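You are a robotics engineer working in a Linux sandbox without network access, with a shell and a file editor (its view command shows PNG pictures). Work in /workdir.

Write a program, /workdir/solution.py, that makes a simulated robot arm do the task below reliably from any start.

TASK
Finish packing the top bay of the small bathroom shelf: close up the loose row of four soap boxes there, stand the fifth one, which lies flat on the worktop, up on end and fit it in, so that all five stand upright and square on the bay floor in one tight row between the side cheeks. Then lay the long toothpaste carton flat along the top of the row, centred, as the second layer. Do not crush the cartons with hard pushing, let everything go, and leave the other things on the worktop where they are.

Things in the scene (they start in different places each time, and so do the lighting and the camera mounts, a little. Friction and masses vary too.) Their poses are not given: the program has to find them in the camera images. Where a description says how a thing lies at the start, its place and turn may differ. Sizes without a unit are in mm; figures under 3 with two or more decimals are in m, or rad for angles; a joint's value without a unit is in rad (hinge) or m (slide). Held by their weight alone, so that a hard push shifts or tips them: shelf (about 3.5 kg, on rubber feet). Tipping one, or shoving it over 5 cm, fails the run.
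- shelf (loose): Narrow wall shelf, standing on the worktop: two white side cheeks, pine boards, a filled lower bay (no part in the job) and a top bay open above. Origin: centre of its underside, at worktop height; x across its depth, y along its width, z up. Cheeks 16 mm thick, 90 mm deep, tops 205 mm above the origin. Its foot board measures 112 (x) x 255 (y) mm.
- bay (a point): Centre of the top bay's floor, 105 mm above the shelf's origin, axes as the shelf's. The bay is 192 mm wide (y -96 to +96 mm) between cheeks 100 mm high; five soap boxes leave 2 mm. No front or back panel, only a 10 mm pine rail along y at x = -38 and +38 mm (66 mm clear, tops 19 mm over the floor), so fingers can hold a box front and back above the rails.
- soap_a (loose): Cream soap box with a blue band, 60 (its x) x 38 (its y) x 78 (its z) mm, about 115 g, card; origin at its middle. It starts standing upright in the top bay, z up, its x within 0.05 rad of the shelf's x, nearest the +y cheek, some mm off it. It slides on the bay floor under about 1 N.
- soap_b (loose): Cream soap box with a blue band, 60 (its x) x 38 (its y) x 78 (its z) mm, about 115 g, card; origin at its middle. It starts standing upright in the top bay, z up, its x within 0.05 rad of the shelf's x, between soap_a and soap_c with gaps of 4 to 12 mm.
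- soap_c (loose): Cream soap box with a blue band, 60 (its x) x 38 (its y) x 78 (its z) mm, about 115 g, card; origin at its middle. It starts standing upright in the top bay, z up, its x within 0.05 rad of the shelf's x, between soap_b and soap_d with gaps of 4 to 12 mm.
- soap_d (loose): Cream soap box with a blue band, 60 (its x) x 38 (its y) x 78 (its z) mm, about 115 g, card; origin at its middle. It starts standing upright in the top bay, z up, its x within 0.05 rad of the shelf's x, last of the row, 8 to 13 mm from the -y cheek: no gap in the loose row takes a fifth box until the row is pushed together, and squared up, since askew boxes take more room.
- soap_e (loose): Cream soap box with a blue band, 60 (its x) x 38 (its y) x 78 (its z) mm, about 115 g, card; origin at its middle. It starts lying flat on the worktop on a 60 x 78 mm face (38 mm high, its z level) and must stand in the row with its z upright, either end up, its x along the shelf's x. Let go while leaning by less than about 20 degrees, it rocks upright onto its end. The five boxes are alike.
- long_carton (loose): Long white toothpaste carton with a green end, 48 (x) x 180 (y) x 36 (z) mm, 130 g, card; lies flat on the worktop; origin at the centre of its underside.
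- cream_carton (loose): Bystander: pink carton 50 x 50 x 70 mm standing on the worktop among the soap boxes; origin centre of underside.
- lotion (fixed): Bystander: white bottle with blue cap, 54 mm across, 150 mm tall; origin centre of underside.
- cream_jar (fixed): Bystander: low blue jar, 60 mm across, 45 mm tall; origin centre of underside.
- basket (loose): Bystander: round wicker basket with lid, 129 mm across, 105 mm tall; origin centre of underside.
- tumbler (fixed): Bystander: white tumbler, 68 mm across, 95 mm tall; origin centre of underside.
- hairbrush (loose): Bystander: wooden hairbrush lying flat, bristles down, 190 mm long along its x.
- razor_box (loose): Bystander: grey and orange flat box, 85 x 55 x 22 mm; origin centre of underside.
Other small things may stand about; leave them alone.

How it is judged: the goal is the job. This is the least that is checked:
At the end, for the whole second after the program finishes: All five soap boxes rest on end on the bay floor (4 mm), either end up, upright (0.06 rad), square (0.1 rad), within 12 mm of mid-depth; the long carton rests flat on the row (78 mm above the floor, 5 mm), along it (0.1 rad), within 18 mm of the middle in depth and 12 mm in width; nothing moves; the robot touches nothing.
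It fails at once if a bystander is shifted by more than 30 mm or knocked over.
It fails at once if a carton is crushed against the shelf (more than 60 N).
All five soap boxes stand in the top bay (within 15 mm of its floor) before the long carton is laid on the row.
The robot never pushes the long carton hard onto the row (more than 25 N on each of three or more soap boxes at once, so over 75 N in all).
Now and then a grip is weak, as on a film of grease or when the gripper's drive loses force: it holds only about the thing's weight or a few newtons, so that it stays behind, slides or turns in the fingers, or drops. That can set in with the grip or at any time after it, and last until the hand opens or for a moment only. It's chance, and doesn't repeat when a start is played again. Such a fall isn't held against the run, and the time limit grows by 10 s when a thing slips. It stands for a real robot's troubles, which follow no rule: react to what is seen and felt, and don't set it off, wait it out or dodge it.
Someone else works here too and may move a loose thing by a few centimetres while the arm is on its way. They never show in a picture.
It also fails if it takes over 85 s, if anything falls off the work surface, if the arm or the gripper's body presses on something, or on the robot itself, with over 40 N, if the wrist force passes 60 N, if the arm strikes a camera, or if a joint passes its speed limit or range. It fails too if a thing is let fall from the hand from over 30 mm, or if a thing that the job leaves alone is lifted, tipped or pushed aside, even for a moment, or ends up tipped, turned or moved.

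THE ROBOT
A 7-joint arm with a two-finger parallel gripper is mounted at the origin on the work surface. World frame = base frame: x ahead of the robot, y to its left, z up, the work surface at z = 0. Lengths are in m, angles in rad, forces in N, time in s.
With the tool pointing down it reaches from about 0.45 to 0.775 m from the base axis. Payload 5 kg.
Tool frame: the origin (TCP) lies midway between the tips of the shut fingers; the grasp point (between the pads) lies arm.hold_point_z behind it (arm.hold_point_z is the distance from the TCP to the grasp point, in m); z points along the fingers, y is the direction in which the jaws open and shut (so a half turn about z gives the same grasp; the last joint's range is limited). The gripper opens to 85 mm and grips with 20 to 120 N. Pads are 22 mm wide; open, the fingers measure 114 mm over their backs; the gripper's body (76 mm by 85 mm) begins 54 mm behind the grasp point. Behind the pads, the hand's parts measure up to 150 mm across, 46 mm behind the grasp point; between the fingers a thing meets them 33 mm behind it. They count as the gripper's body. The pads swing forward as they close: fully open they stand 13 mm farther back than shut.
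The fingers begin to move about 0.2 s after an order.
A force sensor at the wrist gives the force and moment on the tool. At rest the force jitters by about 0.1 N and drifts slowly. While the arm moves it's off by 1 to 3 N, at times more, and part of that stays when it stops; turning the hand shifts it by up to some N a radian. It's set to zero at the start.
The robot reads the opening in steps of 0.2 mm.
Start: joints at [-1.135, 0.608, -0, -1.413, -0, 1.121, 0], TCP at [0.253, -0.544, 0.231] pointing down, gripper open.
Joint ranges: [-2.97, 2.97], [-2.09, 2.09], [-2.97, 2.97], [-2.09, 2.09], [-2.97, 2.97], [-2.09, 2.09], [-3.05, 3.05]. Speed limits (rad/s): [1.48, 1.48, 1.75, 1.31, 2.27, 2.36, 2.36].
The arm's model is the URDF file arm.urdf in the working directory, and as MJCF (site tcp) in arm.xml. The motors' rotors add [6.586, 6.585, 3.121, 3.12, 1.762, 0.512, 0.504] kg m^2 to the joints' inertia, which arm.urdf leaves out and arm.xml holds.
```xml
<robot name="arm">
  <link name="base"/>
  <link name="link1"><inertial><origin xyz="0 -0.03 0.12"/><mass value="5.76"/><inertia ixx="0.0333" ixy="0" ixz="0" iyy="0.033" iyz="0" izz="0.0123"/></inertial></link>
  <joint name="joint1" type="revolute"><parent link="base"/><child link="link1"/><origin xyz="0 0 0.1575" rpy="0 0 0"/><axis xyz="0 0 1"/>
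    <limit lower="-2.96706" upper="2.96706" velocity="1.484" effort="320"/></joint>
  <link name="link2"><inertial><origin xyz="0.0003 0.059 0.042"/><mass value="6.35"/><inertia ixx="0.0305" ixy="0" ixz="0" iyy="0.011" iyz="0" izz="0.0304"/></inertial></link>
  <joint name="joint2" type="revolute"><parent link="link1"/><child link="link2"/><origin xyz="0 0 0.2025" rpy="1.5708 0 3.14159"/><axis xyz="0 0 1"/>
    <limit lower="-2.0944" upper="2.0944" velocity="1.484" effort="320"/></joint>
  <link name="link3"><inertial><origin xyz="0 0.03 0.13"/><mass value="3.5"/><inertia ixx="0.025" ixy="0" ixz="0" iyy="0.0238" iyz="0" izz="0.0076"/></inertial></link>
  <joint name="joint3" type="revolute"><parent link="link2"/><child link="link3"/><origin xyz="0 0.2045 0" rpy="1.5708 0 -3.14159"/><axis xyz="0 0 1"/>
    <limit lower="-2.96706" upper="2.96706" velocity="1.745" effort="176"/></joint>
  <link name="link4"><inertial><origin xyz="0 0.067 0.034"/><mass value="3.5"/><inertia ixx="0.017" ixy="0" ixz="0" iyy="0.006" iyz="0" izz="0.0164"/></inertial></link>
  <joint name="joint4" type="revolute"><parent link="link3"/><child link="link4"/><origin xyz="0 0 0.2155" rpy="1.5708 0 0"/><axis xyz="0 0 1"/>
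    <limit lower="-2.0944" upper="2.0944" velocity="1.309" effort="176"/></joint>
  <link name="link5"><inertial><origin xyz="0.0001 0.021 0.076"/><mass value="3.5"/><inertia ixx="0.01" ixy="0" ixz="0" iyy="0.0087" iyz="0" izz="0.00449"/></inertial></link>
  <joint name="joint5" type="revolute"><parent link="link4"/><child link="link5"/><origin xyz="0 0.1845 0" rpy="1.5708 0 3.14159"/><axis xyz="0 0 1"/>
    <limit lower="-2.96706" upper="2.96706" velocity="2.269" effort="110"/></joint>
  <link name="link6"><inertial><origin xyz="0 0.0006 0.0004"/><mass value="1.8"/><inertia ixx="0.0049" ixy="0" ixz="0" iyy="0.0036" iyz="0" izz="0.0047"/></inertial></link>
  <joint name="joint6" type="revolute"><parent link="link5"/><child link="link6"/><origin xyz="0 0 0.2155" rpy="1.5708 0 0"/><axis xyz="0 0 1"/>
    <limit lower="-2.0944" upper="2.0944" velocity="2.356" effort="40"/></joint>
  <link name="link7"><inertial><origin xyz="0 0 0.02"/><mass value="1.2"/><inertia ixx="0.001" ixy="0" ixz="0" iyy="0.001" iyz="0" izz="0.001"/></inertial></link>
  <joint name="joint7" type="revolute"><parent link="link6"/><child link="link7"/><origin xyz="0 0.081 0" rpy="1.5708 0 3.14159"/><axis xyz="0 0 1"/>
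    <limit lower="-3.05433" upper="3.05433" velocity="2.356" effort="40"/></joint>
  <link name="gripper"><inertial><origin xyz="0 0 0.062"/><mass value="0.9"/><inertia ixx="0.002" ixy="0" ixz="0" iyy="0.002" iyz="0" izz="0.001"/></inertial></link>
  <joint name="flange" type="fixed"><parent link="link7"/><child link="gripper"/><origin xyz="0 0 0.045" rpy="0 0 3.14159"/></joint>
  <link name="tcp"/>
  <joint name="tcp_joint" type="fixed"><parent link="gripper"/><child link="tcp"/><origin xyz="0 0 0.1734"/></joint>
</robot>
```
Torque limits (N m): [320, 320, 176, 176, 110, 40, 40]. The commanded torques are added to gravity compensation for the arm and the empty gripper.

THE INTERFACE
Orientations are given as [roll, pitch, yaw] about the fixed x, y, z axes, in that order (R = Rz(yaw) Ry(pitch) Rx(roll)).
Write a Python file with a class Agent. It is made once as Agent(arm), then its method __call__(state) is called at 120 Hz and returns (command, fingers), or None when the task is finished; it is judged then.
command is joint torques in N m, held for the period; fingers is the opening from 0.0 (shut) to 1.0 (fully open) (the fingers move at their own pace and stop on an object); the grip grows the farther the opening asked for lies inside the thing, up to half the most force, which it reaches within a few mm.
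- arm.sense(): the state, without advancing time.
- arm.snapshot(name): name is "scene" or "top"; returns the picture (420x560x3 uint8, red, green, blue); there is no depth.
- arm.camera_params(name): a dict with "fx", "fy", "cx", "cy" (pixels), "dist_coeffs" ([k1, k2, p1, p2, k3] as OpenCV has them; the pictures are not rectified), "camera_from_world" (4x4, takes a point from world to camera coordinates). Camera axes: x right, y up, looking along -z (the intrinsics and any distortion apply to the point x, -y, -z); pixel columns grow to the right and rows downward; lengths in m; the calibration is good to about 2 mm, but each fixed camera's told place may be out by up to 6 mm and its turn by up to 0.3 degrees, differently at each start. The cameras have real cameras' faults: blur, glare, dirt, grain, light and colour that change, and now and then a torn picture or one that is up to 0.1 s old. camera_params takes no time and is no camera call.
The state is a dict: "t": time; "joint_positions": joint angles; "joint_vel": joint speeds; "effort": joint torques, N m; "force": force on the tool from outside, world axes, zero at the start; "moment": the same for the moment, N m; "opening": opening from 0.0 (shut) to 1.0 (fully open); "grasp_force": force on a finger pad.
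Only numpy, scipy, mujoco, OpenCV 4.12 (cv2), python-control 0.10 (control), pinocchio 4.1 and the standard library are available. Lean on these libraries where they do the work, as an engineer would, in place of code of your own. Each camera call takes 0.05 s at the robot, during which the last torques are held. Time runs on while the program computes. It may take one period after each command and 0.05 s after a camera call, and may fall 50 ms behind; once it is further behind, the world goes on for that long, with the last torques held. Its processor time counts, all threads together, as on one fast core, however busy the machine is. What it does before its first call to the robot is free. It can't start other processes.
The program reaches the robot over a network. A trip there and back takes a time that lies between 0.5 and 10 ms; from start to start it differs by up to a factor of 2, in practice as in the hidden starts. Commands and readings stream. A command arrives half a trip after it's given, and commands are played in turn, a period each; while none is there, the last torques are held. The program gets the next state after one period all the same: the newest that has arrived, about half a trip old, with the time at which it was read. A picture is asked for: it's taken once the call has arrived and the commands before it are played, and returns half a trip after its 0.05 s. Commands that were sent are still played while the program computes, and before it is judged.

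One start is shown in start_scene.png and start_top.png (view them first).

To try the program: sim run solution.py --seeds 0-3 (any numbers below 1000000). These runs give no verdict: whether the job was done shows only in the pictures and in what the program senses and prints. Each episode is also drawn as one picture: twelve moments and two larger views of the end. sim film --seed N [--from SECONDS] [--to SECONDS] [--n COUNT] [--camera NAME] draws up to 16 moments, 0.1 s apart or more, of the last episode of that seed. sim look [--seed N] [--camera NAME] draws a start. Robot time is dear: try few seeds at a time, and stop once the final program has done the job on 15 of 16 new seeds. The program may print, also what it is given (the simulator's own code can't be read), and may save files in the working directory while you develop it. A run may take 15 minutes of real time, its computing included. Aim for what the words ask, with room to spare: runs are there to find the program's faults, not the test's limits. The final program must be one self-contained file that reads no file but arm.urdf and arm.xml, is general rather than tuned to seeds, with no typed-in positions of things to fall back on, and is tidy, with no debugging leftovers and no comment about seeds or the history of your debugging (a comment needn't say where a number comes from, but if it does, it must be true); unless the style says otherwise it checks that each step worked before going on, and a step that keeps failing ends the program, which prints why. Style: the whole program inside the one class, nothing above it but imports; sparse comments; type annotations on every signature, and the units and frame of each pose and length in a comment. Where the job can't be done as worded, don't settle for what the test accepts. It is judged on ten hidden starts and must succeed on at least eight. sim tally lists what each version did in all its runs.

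View /workdir/start_scene.png

View /workdir/start_top.png

```bash
cd /workdir; ls -la; cat arm.xml; sim --help; nproc; python -V
```

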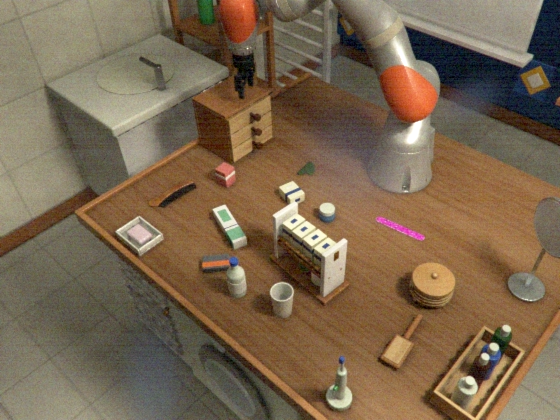

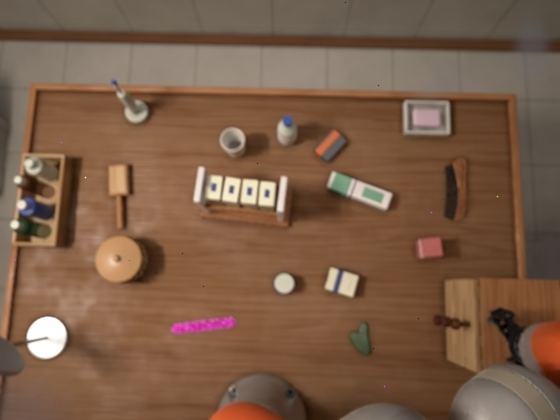

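```text
total 688
drwxr-xr-x  3 agent agent   4096 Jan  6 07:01 .
drwxr-xr-x 23 root  root    4096 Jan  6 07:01 ..
-rw-r--r--  1 agent agent   3293 Jan  1  1970 arm.urdf
-rw-r--r--  1 agent agent   2247 Jan  1  1970 arm.xml
drwxr-xr-x  2 agent agent   4096 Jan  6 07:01 pics
-rw-r--r--  1 agent agent 434873 Jan  1  1970 start_scene.png
-rw-r--r--  1 agent agent 245035 Jan  1  1970 start_top.png
<mujoco model="arm">
  <compiler angle="radian" eulerseq="XYZ"/>
  <worldbody>
    <body name="link1" pos="0 0 0.1575" euler="0 0 0">
      <joint name="joint1" axis="0 0 1" range="-2.96706 2.96706" armature="6.59"/>
      <inertial pos="0 -0.03 0.12" mass="5.76" fullinertia="0.0333 0.033 0.0123 0 0 0"/>
      <body name="link2" pos="0 0 0.2025" euler="1.5708 0 3.14159">
        <joint name="joint2" axis="0 0 1" range="-2.0944 2.0944" armature="6.58"/>
        <inertial pos="0.0003 0.059 0.042" mass="6.35" fullinertia="0.0305 0.011 0.0304 0 0 0"/>
        <body name="link3" pos="0 0.2045 0" euler="1.5708 0 -3.14159">
          <joint name="joint3" axis="0 0 1" range="-2.96706 2.96706" armature="3.12"/>
          <inertial pos="0 0.03 0.13" mass="3.5" fullinertia="0.025 0.0238 0.0076 0 0 0"/>
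          <body name="link4" pos="0 0 0.2155" euler="1.5708 0 0">
            <joint name="joint4" axis="0 0 1" range="-2.0944 2.0944" armature="3.12"/>
            <inertial pos="0 0.067 0.034" mass="3.5" fullinertia="0.017 0.006 0.0164 0 0 0"/>
            <body name="link5" pos="0 0.1845 0" euler="1.5708 0 3.14159">
              <joint name="joint5" axis="0 0 1" range="-2.96706 2.96706" armature="1.76"/>
              <inertial pos="0.0001 0.021 0.076" mass="3.5" fullinertia="0.01 0.0087 0.00449 0 0 0"/>
              <body name="link6" pos="0 0 0.2155" euler="1.5708 0 0">
                <joint name="joint6" axis="0 0 1" range="-2.0944 2.0944" armature="0.512"/>
                <inertial pos="0 0.0006 0.0004" mass="1.8" fullinertia="0.0049 0.0036 0.0047 0 0 0"/>
                <body name="link7" pos="0 0.081 0" euler="1.5708 0 3.14159">
                  <joint name="joint7" axis="0 0 1" range="-3.05433 3.05433" armature="0.504"/>
                  <inertial pos="0 0 0.02" mass="1.2" fullinertia="0.001 0.001 0.001 0 0 0"/>
                  <body name="gripper" pos="0 0 0.045" euler="0 0 3.14159">
                    <inertial pos="0 0 0.062" mass="0.9" diaginertia="0.002 0.002 0.001"/>
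                    <site name="tcp" pos="0 0 0.1734"/>
                  </body>
                </body>
              </body>
            </body>
          </body>
        </body>
      </body>
    </body>
  </worldbody>
</mujoco>usage: sim [-h] {run,look,film,tally} ...

positional arguments:
  {run,look,film,tally}

options:
  -h, --help            show this help message and exit
4
Python 3.13.15
```

```bash
cd /workdir; for c in run look film tally; do sim $c --help; done; ls pics; python -c "
import cv2
for n in ['scene','top']:
    im=cv2.imread(f'start_{n}.png'); 
    c=im[150:330,190:400] if n=='scene' else im[100:320,170:460]
    cv2.imwrite(f'/tmp/z_{n}.png',cv2.resize(c,None,fx=5,fy=5,interpolation=cv2.INTER_CUBIC))
"; python -c "import matplotlib; print('mpl')"; pip list 2>/dev/null
```

View /tmp/z_scene.png

View /tmp/z_top.png

```text
usage: sim run [-h] [--seeds SEEDS] [--film] program

positional arguments:
  program

options:
  -h, --help     show this help message and exit
  --seeds SEEDS
  --film
usage: sim look [-h] [--seed SEED] [--camera CAMERA]

options:
  -h, --help       show this help message and exit
  --seed SEED
  --camera CAMERA
usage: sim film [-h] [--seed SEED] [--from START] [--to STOP] [--n N]
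                [--camera CAMERA]

options:
  -h, --help       show this help message and exit
  --seed SEED
  --from START
  --to STOP
  --n N
  --camera CAMERA
usage: sim tally [-h] [program]

positional arguments:
  program

options:
  -h, --help  show this help message and exit
mpl
```

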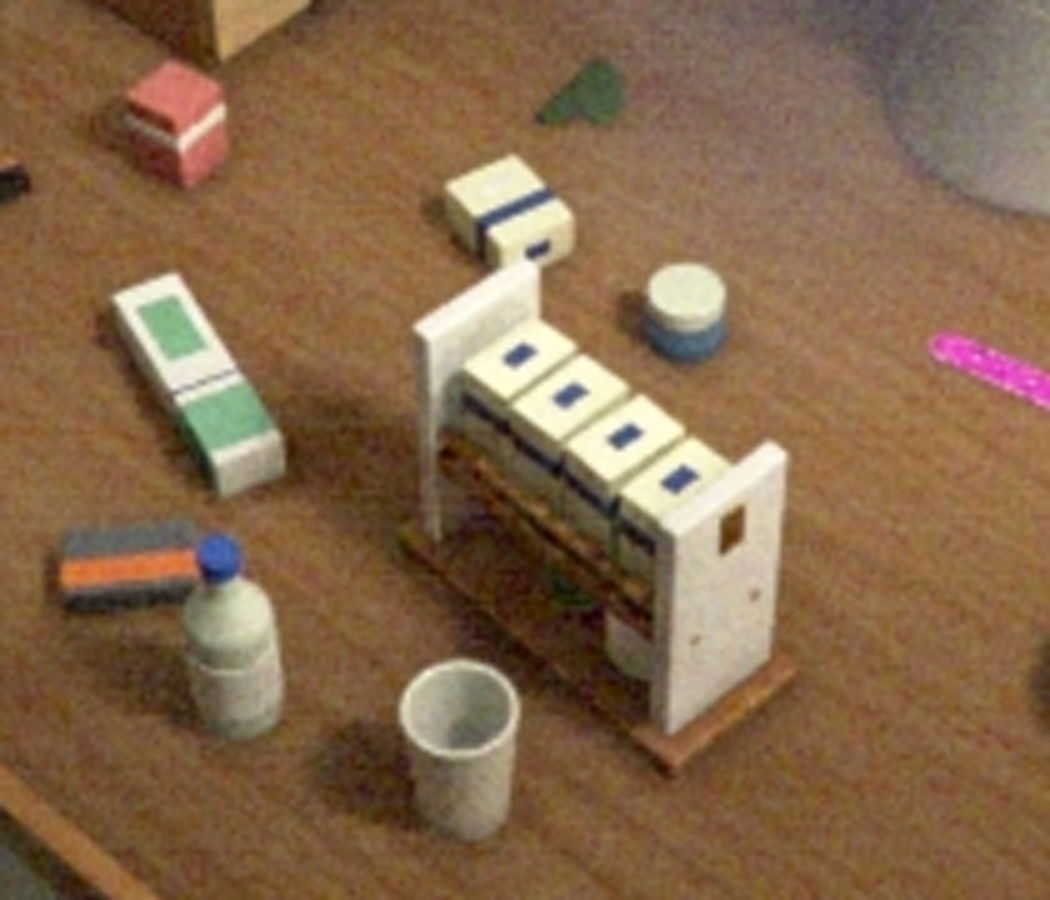

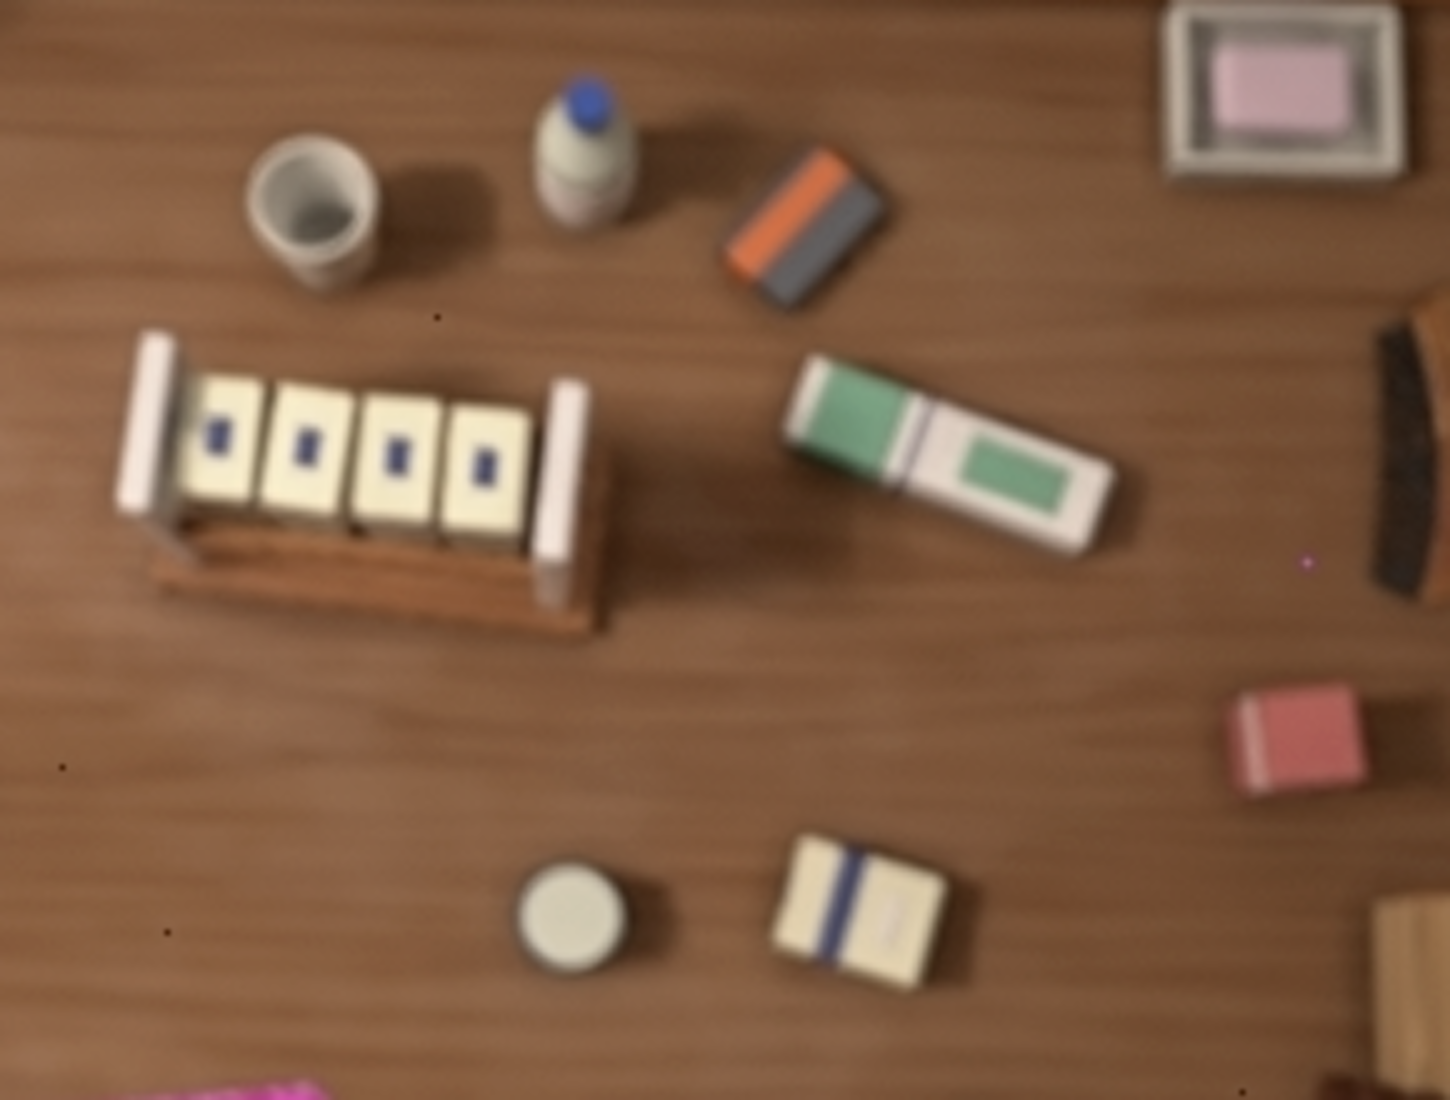

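```bash
cd /workdir; mkdir -p data; cat > probe.py <<'E'
import numpy as np, pickle, os, glob
class Agent:
    def __init__(s, arm):
        s.arm=arm; s.n=0
    def __call__(s, st):
        a=s.arm
        d={'st':st,'hold':a.hold_point_z}
        for c in ['top','scene']:
            d[c+'_p']=a.camera_params(c); d[c]=[a.snapshot(c) for _ in range(3)]
        k=len(glob.glob('data/s*.pkl'))
        import time
        pickle.dump(d,open(f'data/s{int(time.time()*1000)}.pkl','wb'))
        print(st, a.hold_point_z, d['top_p'], d['scene_p'], [x for x in dir(a) if x[0]!='_'], a.sense())
        return None
E
time sim run probe.py --seeds 0-0; ls data pics
```

```text
seed 0: ran (1.62 s)
  peaks (forces smoothed over 0.04 s; joint_speed as a share of its limit): {'wrist_N': 0.38, 'joint_speed': 0.01}
  printed:
    {'t': 0.0, 'joint_positions': array([-1.13501141e+00,  6.08339486e-01,  3.02318711e-05, -1.41360319e+00,
            1.87976417e-05,  1.12056960e+00,  2.15477366e-05]), 'joint_vel': array([-2.04255914e-03, -8.46986588e-04, -1.68361222e-03, -6.68184734e-05,
            9.57710500e-04,  3.12526522e-03,  3.09729006e-04]), 'effort': array([-1.42349929e-02, -5.82113998e+01, -4.81187476e-01,  2.38884209e+01,
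           -6.43551736e-01,  4.11252430e-03,  1.31205347e-02]), 'force': array([0., 0., 0.]), 'moment': array([-0.00412966, -0.00267122, -0.00621167]), 'grasp_force': 0.0, 'opening': 0.9990632318501169} 0.0187 {'fx': 468.46625, 'fy': 468.46625, 'cx': 279.5, 'cy': 209.5, 'dist_coeffs': array([0., 0., 0., 0., 0.]), 'camera_from_world': array([[ 1.09153385e-02, -9.99940082e-01,  8.29770794e-04,
            -4.66937314e-02],
           [ 9.84475693e-01,  1.08918996e-02,  1.75182694e-01,
            -5.58537307e-01],
           [-1.75181235e-01, -1.09528923e-03,  9.84535594e-01,
            -1.27498276e+00],
           [ 0.00000000e+00,  0.00000000e+00,  0.00000000e+00,
             1.00000000e+00]])} {'fx': 529.4333333333334, 'fy': 529.4333333333334, 'cx': 294.20000000000005, 'cy': 221.98333333333332, 'dist_coeffs': array([-0.0024,  0.    ,  0.    ,  0.    ,  0.    ]), 'camera_from_world': array([[-0.68772691,  0.72593487,  0.00708991,  0.40082497],
           [-0.52090777, -0.50024622,  0.69167103,  0.19145458],
           [ 0.50565482,  0.47198759,  0.7221779 , -1.9962324 ],
           [ 0.        ,  0.        ,  0.        ,  1.        ]])} ['MotionError', 'camera_params', 'hold_point_z', 'sense', 'snapshot'] {'t': 0.3167, 'joint_positions': array([-1.13498611e+00,  6.08380736e-01,  2.87204008e-05, -1.41358915e+00,
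            2.52633717e-05,  1.12057869e+00,  2.50679736e-07]), 'joint_vel': array([ 7.84095903e-04,  1.55722205e-03, -3.26944757e-03,  7.80325593e-05,
           -4.59172264e-04, -2.01072370e-04,  5.81626989e-04]), 'effort': array([-4.18870158e-03, -5.82031785e+01, -4.86405782e-01,  2.38955512e+01,
           -6.48931978e-01,  8.42751322e-03,  6.44046817e-03]), 'force': array([-0.04779579, -0.08221891,  0.00380298]), 'moment': array([ 0.00641055,  0.00011864, -0.00121669]), 'grasp_force': 0.0, 'opening': 0.9990632318501169}
1 run
data:
s1799218895956.pkl

pics:

real	0m3.336s
user	0m0.021s
sys	0m0.004s
```

```bash
cd /workdir; sed -i '/print(st/d' probe.py; sim run probe.py --seeds 1-11 | grep -c ran; ls data pics; cat > /tmp/mont.py <<'E'
import pickle,glob,cv2,numpy as np
fs=sorted(glob.glob('/workdir/data/s*.pkl'))
D=[pickle.load(open(f,'rb')) for f in fs]
for c in ['top','scene']:
    ims=[d[c][0][:,:,::-1] for d in D]
    cv2.imwrite(f'/tmp/m_{c}.png',np.vstack([np.hstack(ims[i:i+3]) for i in range(0,12,3)]))
for d in D:
    for c in ['top','scene']:
        p=d[c+'_p'];T=np.linalg.inv(p['camera_from_world']);print(c,T[:3,3].round(3),round(p['fx']),p['cx'],p['dist_coeffs'],end=' ')
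    print()
E
python /tmp/mont.py
```

View /tmp/m_top.png

View /tmp/m_scene.png

```text
11
data:
s1799218895956.pkl
s1799218907851.pkl
s1799218907852.pkl
s1799218907881.pkl
s1799218907964.pkl
s1799218911961.pkl
s1799218911972.pkl
s1799218912208.pkl
s1799218912322.pkl
s1799218915793.pkl
s1799218915845.pkl
s1799218916069.pkl

pics:
top [ 0.327 -0.042  1.353] 468 279.5 [0. 0. 0. 0. 0.] scene [1.385 0.747 1.306] 529 294.20000000000005 [-0.0024  0.      0.      0.      0.    ] 
top [ 0.343 -0.051  1.359] 468 279.5 [0. 0. 0. 0. 0.] scene [1.398 0.764 1.296] 529 294.20000000000005 [-0.0024  0.      0.      0.      0.    ] 
top [ 0.353 -0.054  1.369] 468 279.5 [0. 0. 0. 0. 0.] scene [1.374 0.773 1.302] 529 294.20000000000005 [-0.0024  0.      0.      0.      0.    ] 
top [ 0.324 -0.05   1.336] 468 279.5 [0. 0. 0. 0. 0.] scene [1.357 0.773 1.301] 529 294.20000000000005 [-0.0024  0.      0.      0.      0.    ] 
top [ 0.326 -0.021  1.335] 468 279.5 [0. 0. 0. 0. 0.] scene [1.369 0.768 1.307] 529 294.20000000000005 [-0.0024  0.      0.      0.      0.    ] 
top [ 0.33  -0.042  1.367] 468 279.5 [0. 0. 0. 0. 0.] scene [1.397 0.768 1.303] 529 294.20000000000005 [-0.0024  0.      0.      0.      0.    ] 
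top [ 0.311 -0.042  1.344] 468 279.5 [0. 0. 0. 0. 0.] scene [1.36  0.753 1.282] 529 294.20000000000005 [-0.0024  0.      0.      0.      0.    ] 
top [ 0.322 -0.037  1.333] 468 279.5 [0. 0. 0. 0. 0.] scene [1.387 0.775 1.311] 529 294.20000000000005 [-0.0024  0.      0.      0.      0.    ] 
top [ 0.326 -0.028  1.369] 468 279.5 [0. 0. 0. 0. 0.] scene [1.384 0.786 1.3  ] 529 294.20000000000005 [-0.0024  0.      0.      0.      0.    ] 
top [ 0.341 -0.047  1.352] 468 279.5 [0. 0. 0. 0. 0.] scene [1.356 0.767 1.31 ] 529 294.20000000000005 [-0.0024  0.      0.      0.      0.    ] 
top [ 0.323 -0.049  1.356] 468 279.5 [0. 0. 0. 0. 0.] scene [1.396 0.76  1.284] 529 294.20000000000005 [-0.0024  0.      0.      0.      0.    ] 
top [ 0.338 -0.041  1.369] 468 279.5 [0. 0. 0. 0. 0.] scene [1.367 0.762 1.314] 529 294.20000000000005 [-0.0024  0.      0.      0.      0.    ]
```

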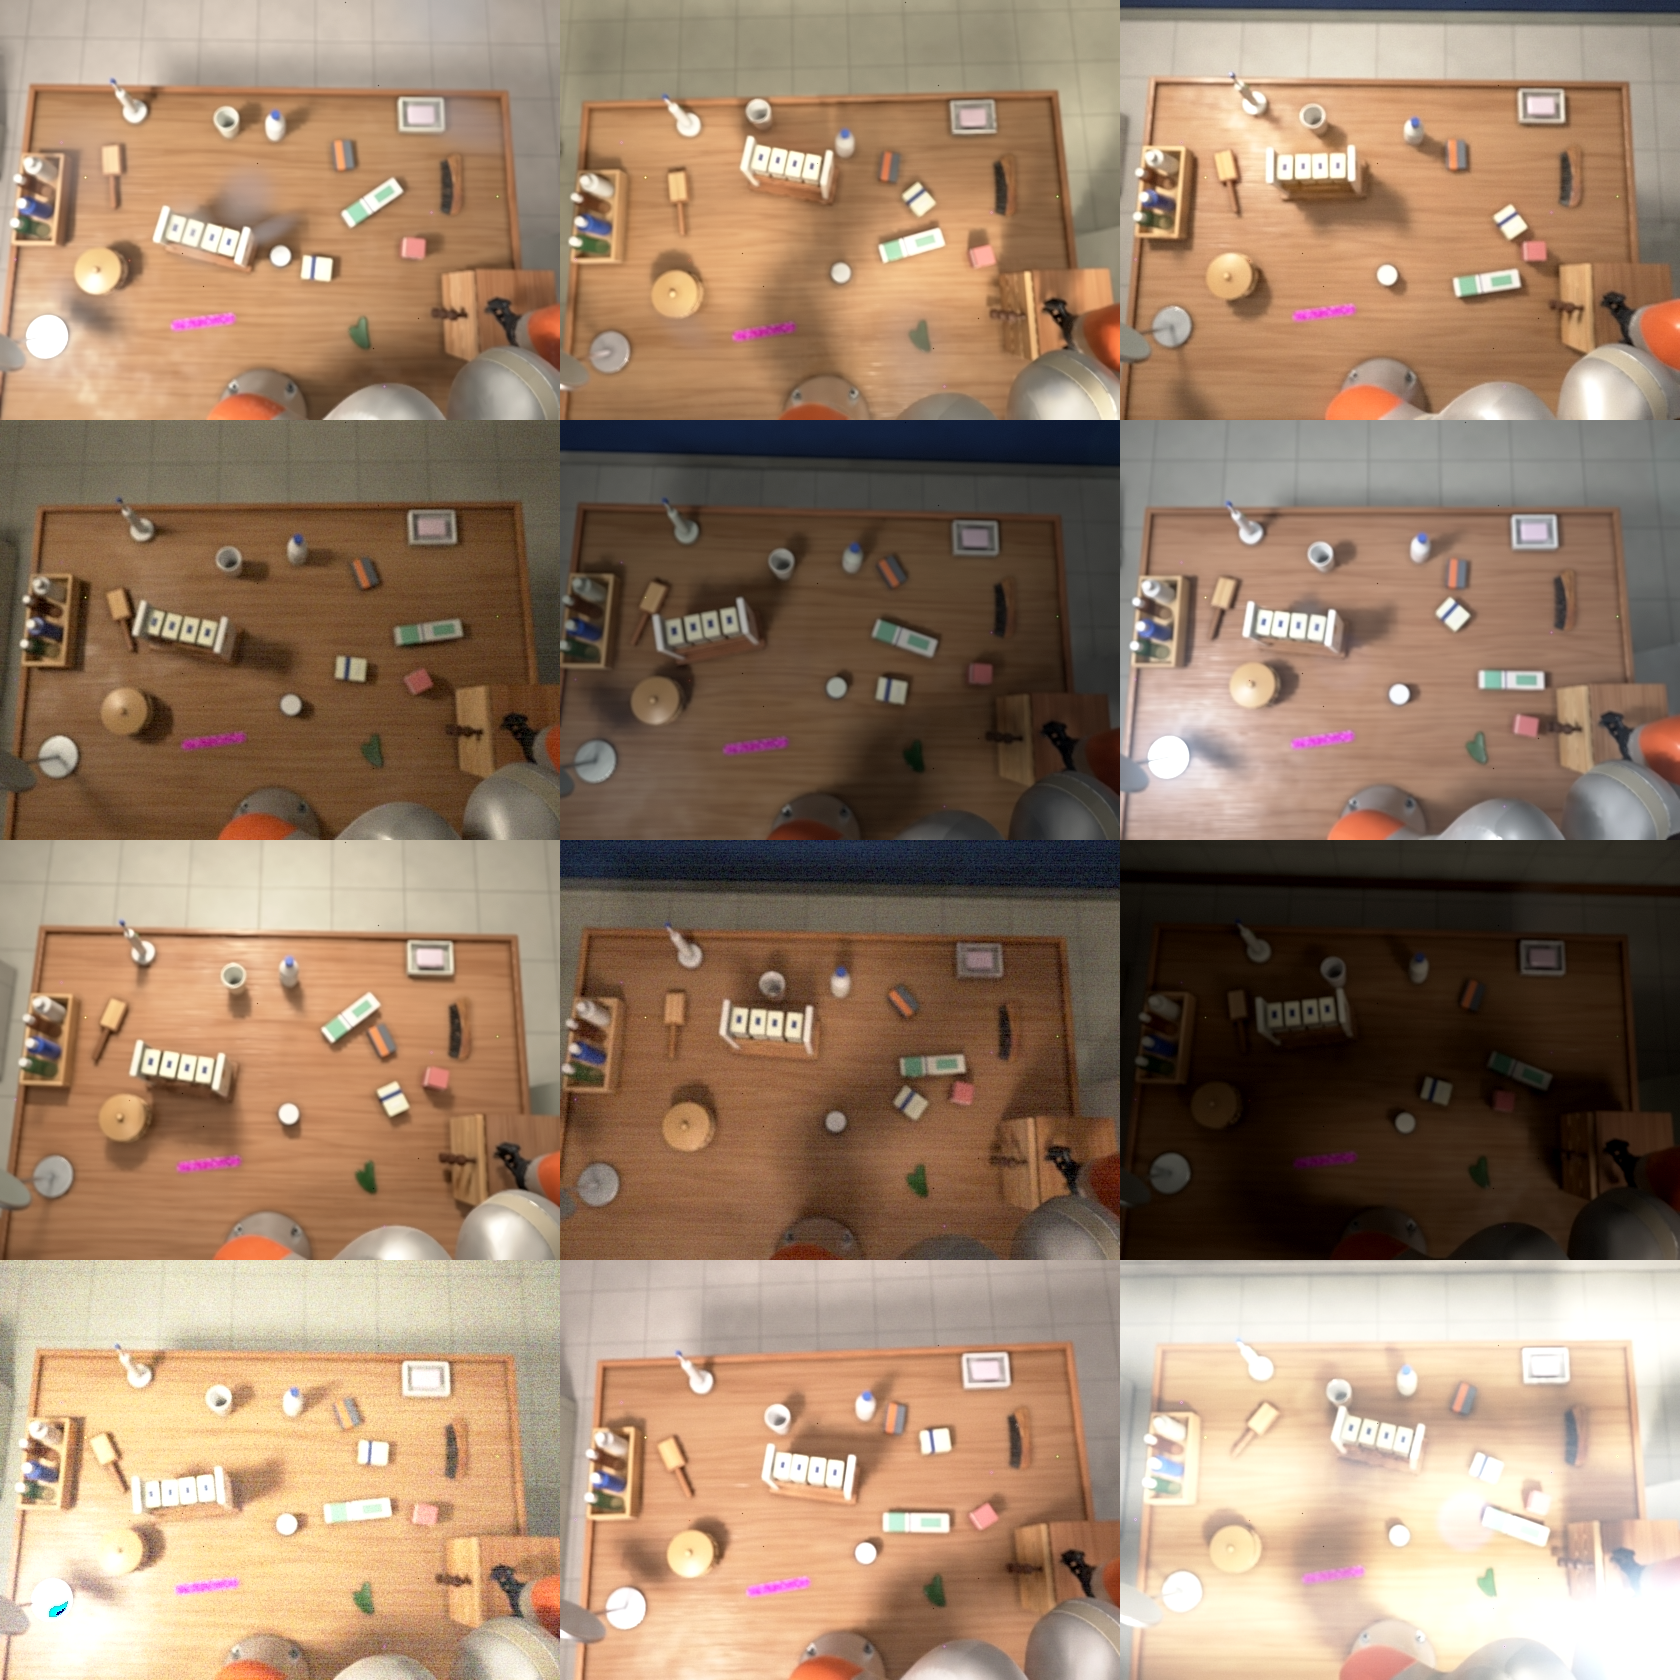

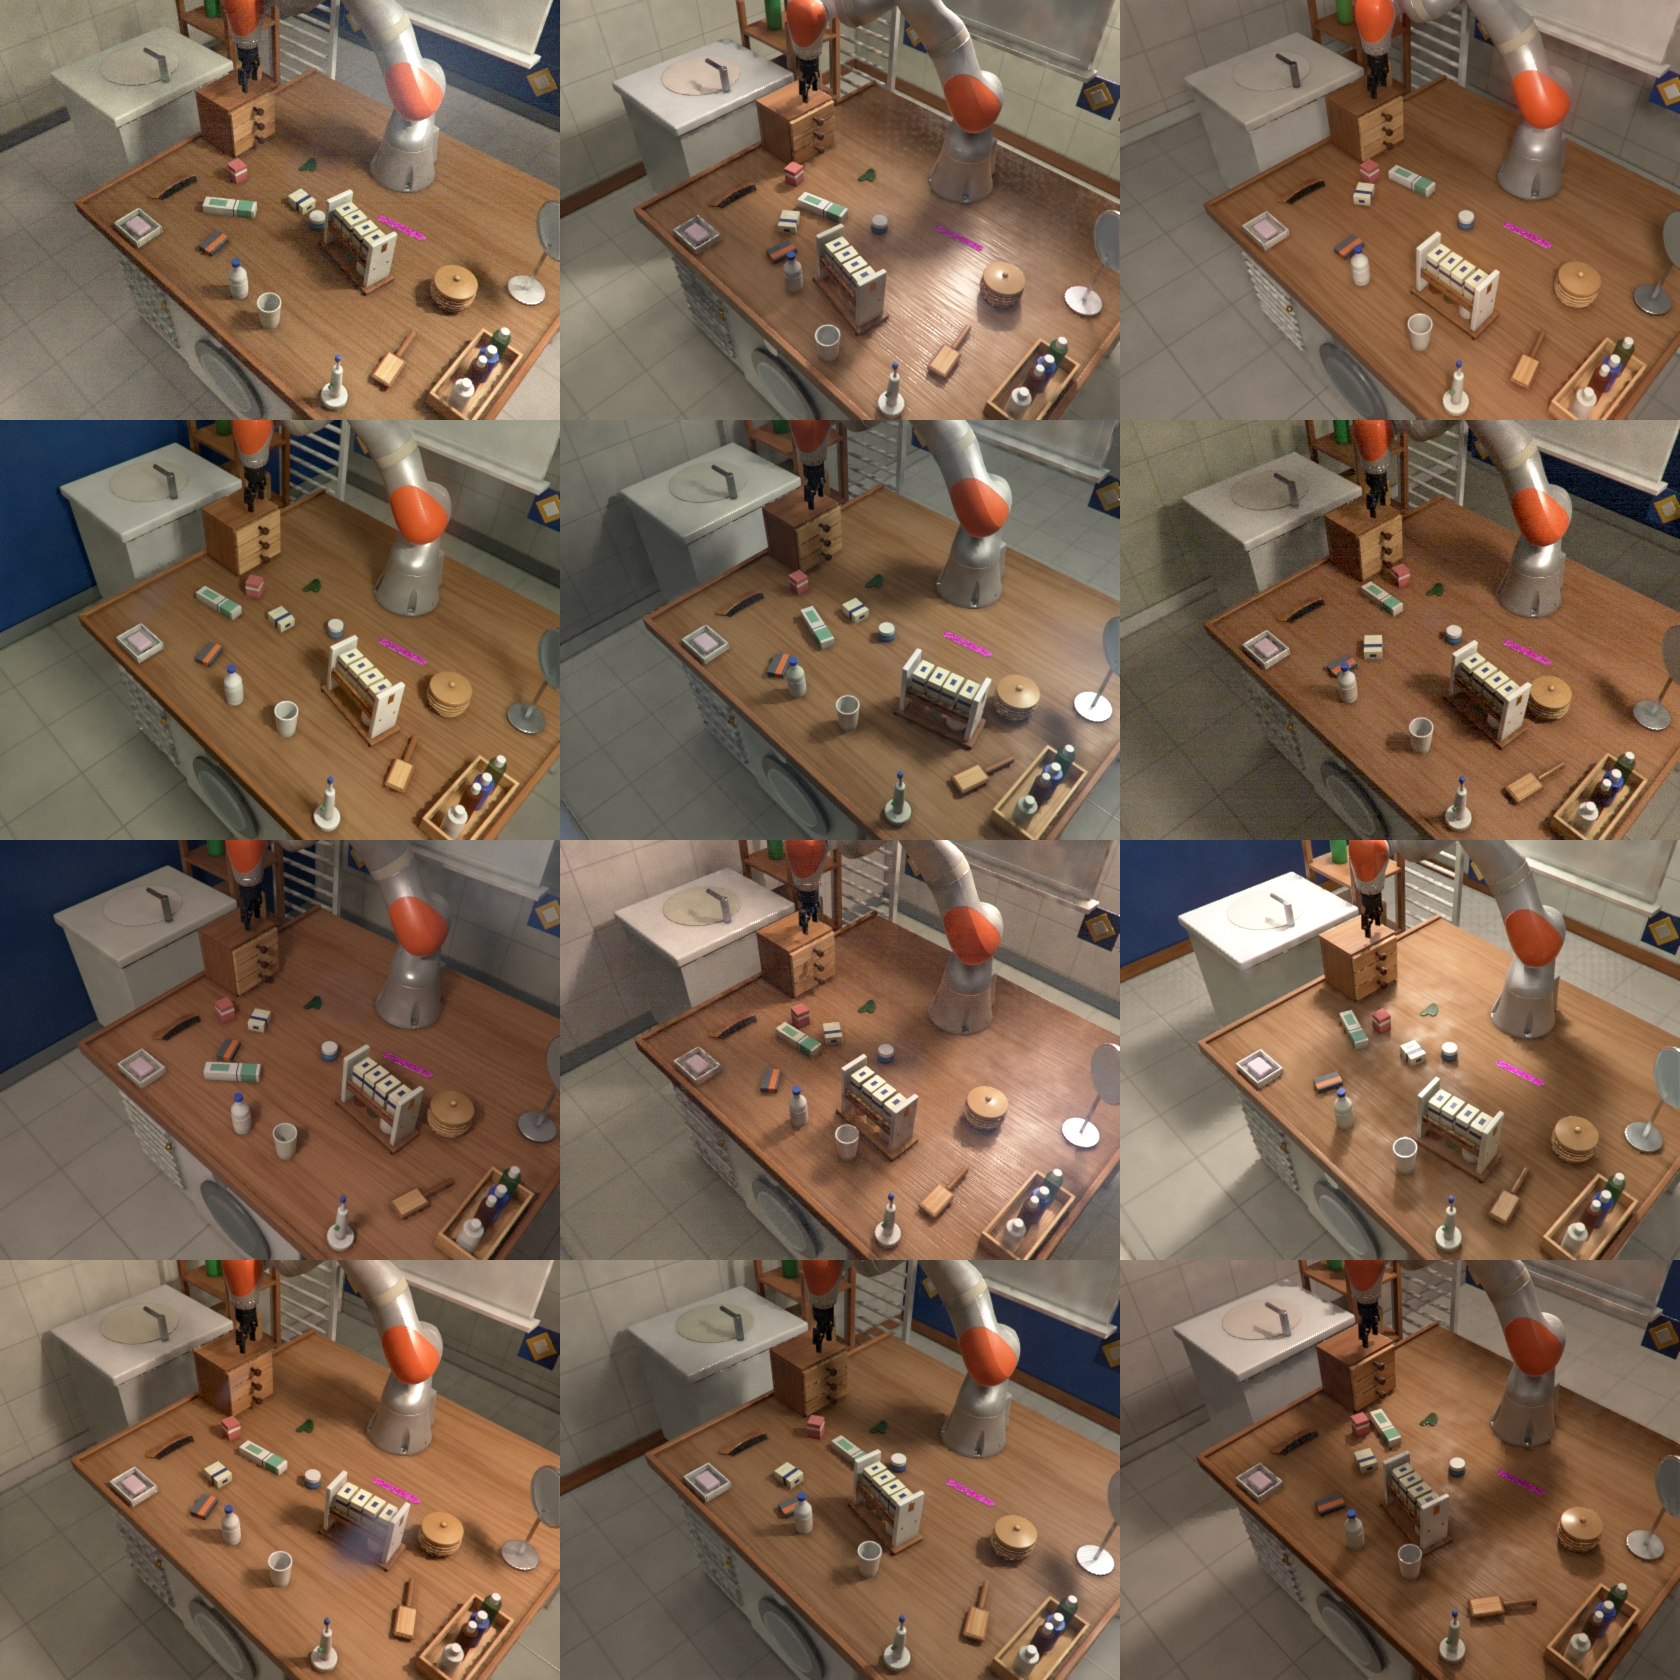

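```bash
cd /workdir; cat > /tmp/o.py <<'E'
import pickle,glob,cv2,numpy as np
fs=sorted(glob.glob('/workdir/data/s*.pkl'))
D=[pickle.load(open(f,'rb')) for f in fs]
def proj(p,X):
    T=p['camera_from_world'];c=X@T[:3,:3].T+T[:3,3]
    return np.stack([p['cx']+p['fx']*c[...,0]/-c[...,2],p['cy']+p['fy']*c[...,1]/c[...,2]],-1)
def ortho(d,c,cx,cy,z,h=0.14,res=0.0005):
    g=np.arange(-h,h,res);X=np.stack(np.broadcast_arrays(cx-g[:,None],cy-g[None],z),-1)
    uv=proj(d[c+'_p'],X).astype('f');im=np.mean(d[c],0).astype('f')
    return cv2.remap(im,uv[...,0],uv[...,1],cv2.INTER_CUBIC).clip(0,255).astype('u1')[:,:,::-1]
def back(d,u,v,z):
    p=d['top_p'];T=np.linalg.inv(p['camera_from_world']);r=T[:3,:3]@[(u-p['cx'])/p['fx'],-(v-p['cy'])/p['fy'],-1]
    return T[:3,3]+r*(z-T[2,3])/r[2]
if __name__=='__main__':
  rows=[]
  for c in ['top','scene']:
    rows.append(np.hstack([ortho(D[5],c,*back(D[5],*a)) for a in [(392,260,.036),(333,194,.038),(172,203,.183)]]))
  rows.append(np.hstack([ortho(D[6],'top',*back(D[6],360,185,.036)),ortho(D[6],'scene',*back(D[6],360,185,.036)),ortho(D[0],'top',*back(D[0],300,262,.036))]))
  cv2.imwrite('/tmp/o.png',np.vstack(rows))
  for d in D: print([[round(float(np.abs(a.astype('f')-d[c][0]).mean()),1) for a in d[c][1:]] for c in ['top','scene']])
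E
python /tmp/o.py; sim look --seed 2; ls pics
```

View /tmp/o.png

```text
[[7.2, 7.2], [15.3, 9.3]]
[[27.3, 22.7], [8.6, 2.5]]
[[6.9, 3.3], [3.8, 1.7]]
[[5.0, 14.5], [3.2, 1.7]]
[[30.3, 9.5], [4.4, 1.8]]
[[20.7, 14.8], [5.0, 4.7]]
[[1.0, 0.8], [1.9, 1.7]]
[[6.8, 10.3], [3.0, 3.0]]
[[3.0, 8.3], [1.4, 1.4]]
[[8.9, 8.9], [1.7, 1.7]]
[[1.9, 1.9], [1.7, 1.7]]
[[22.2, 16.4], [1.6, 1.6]]
picture: /workdir/pics/look_1.png
look_1.png
```

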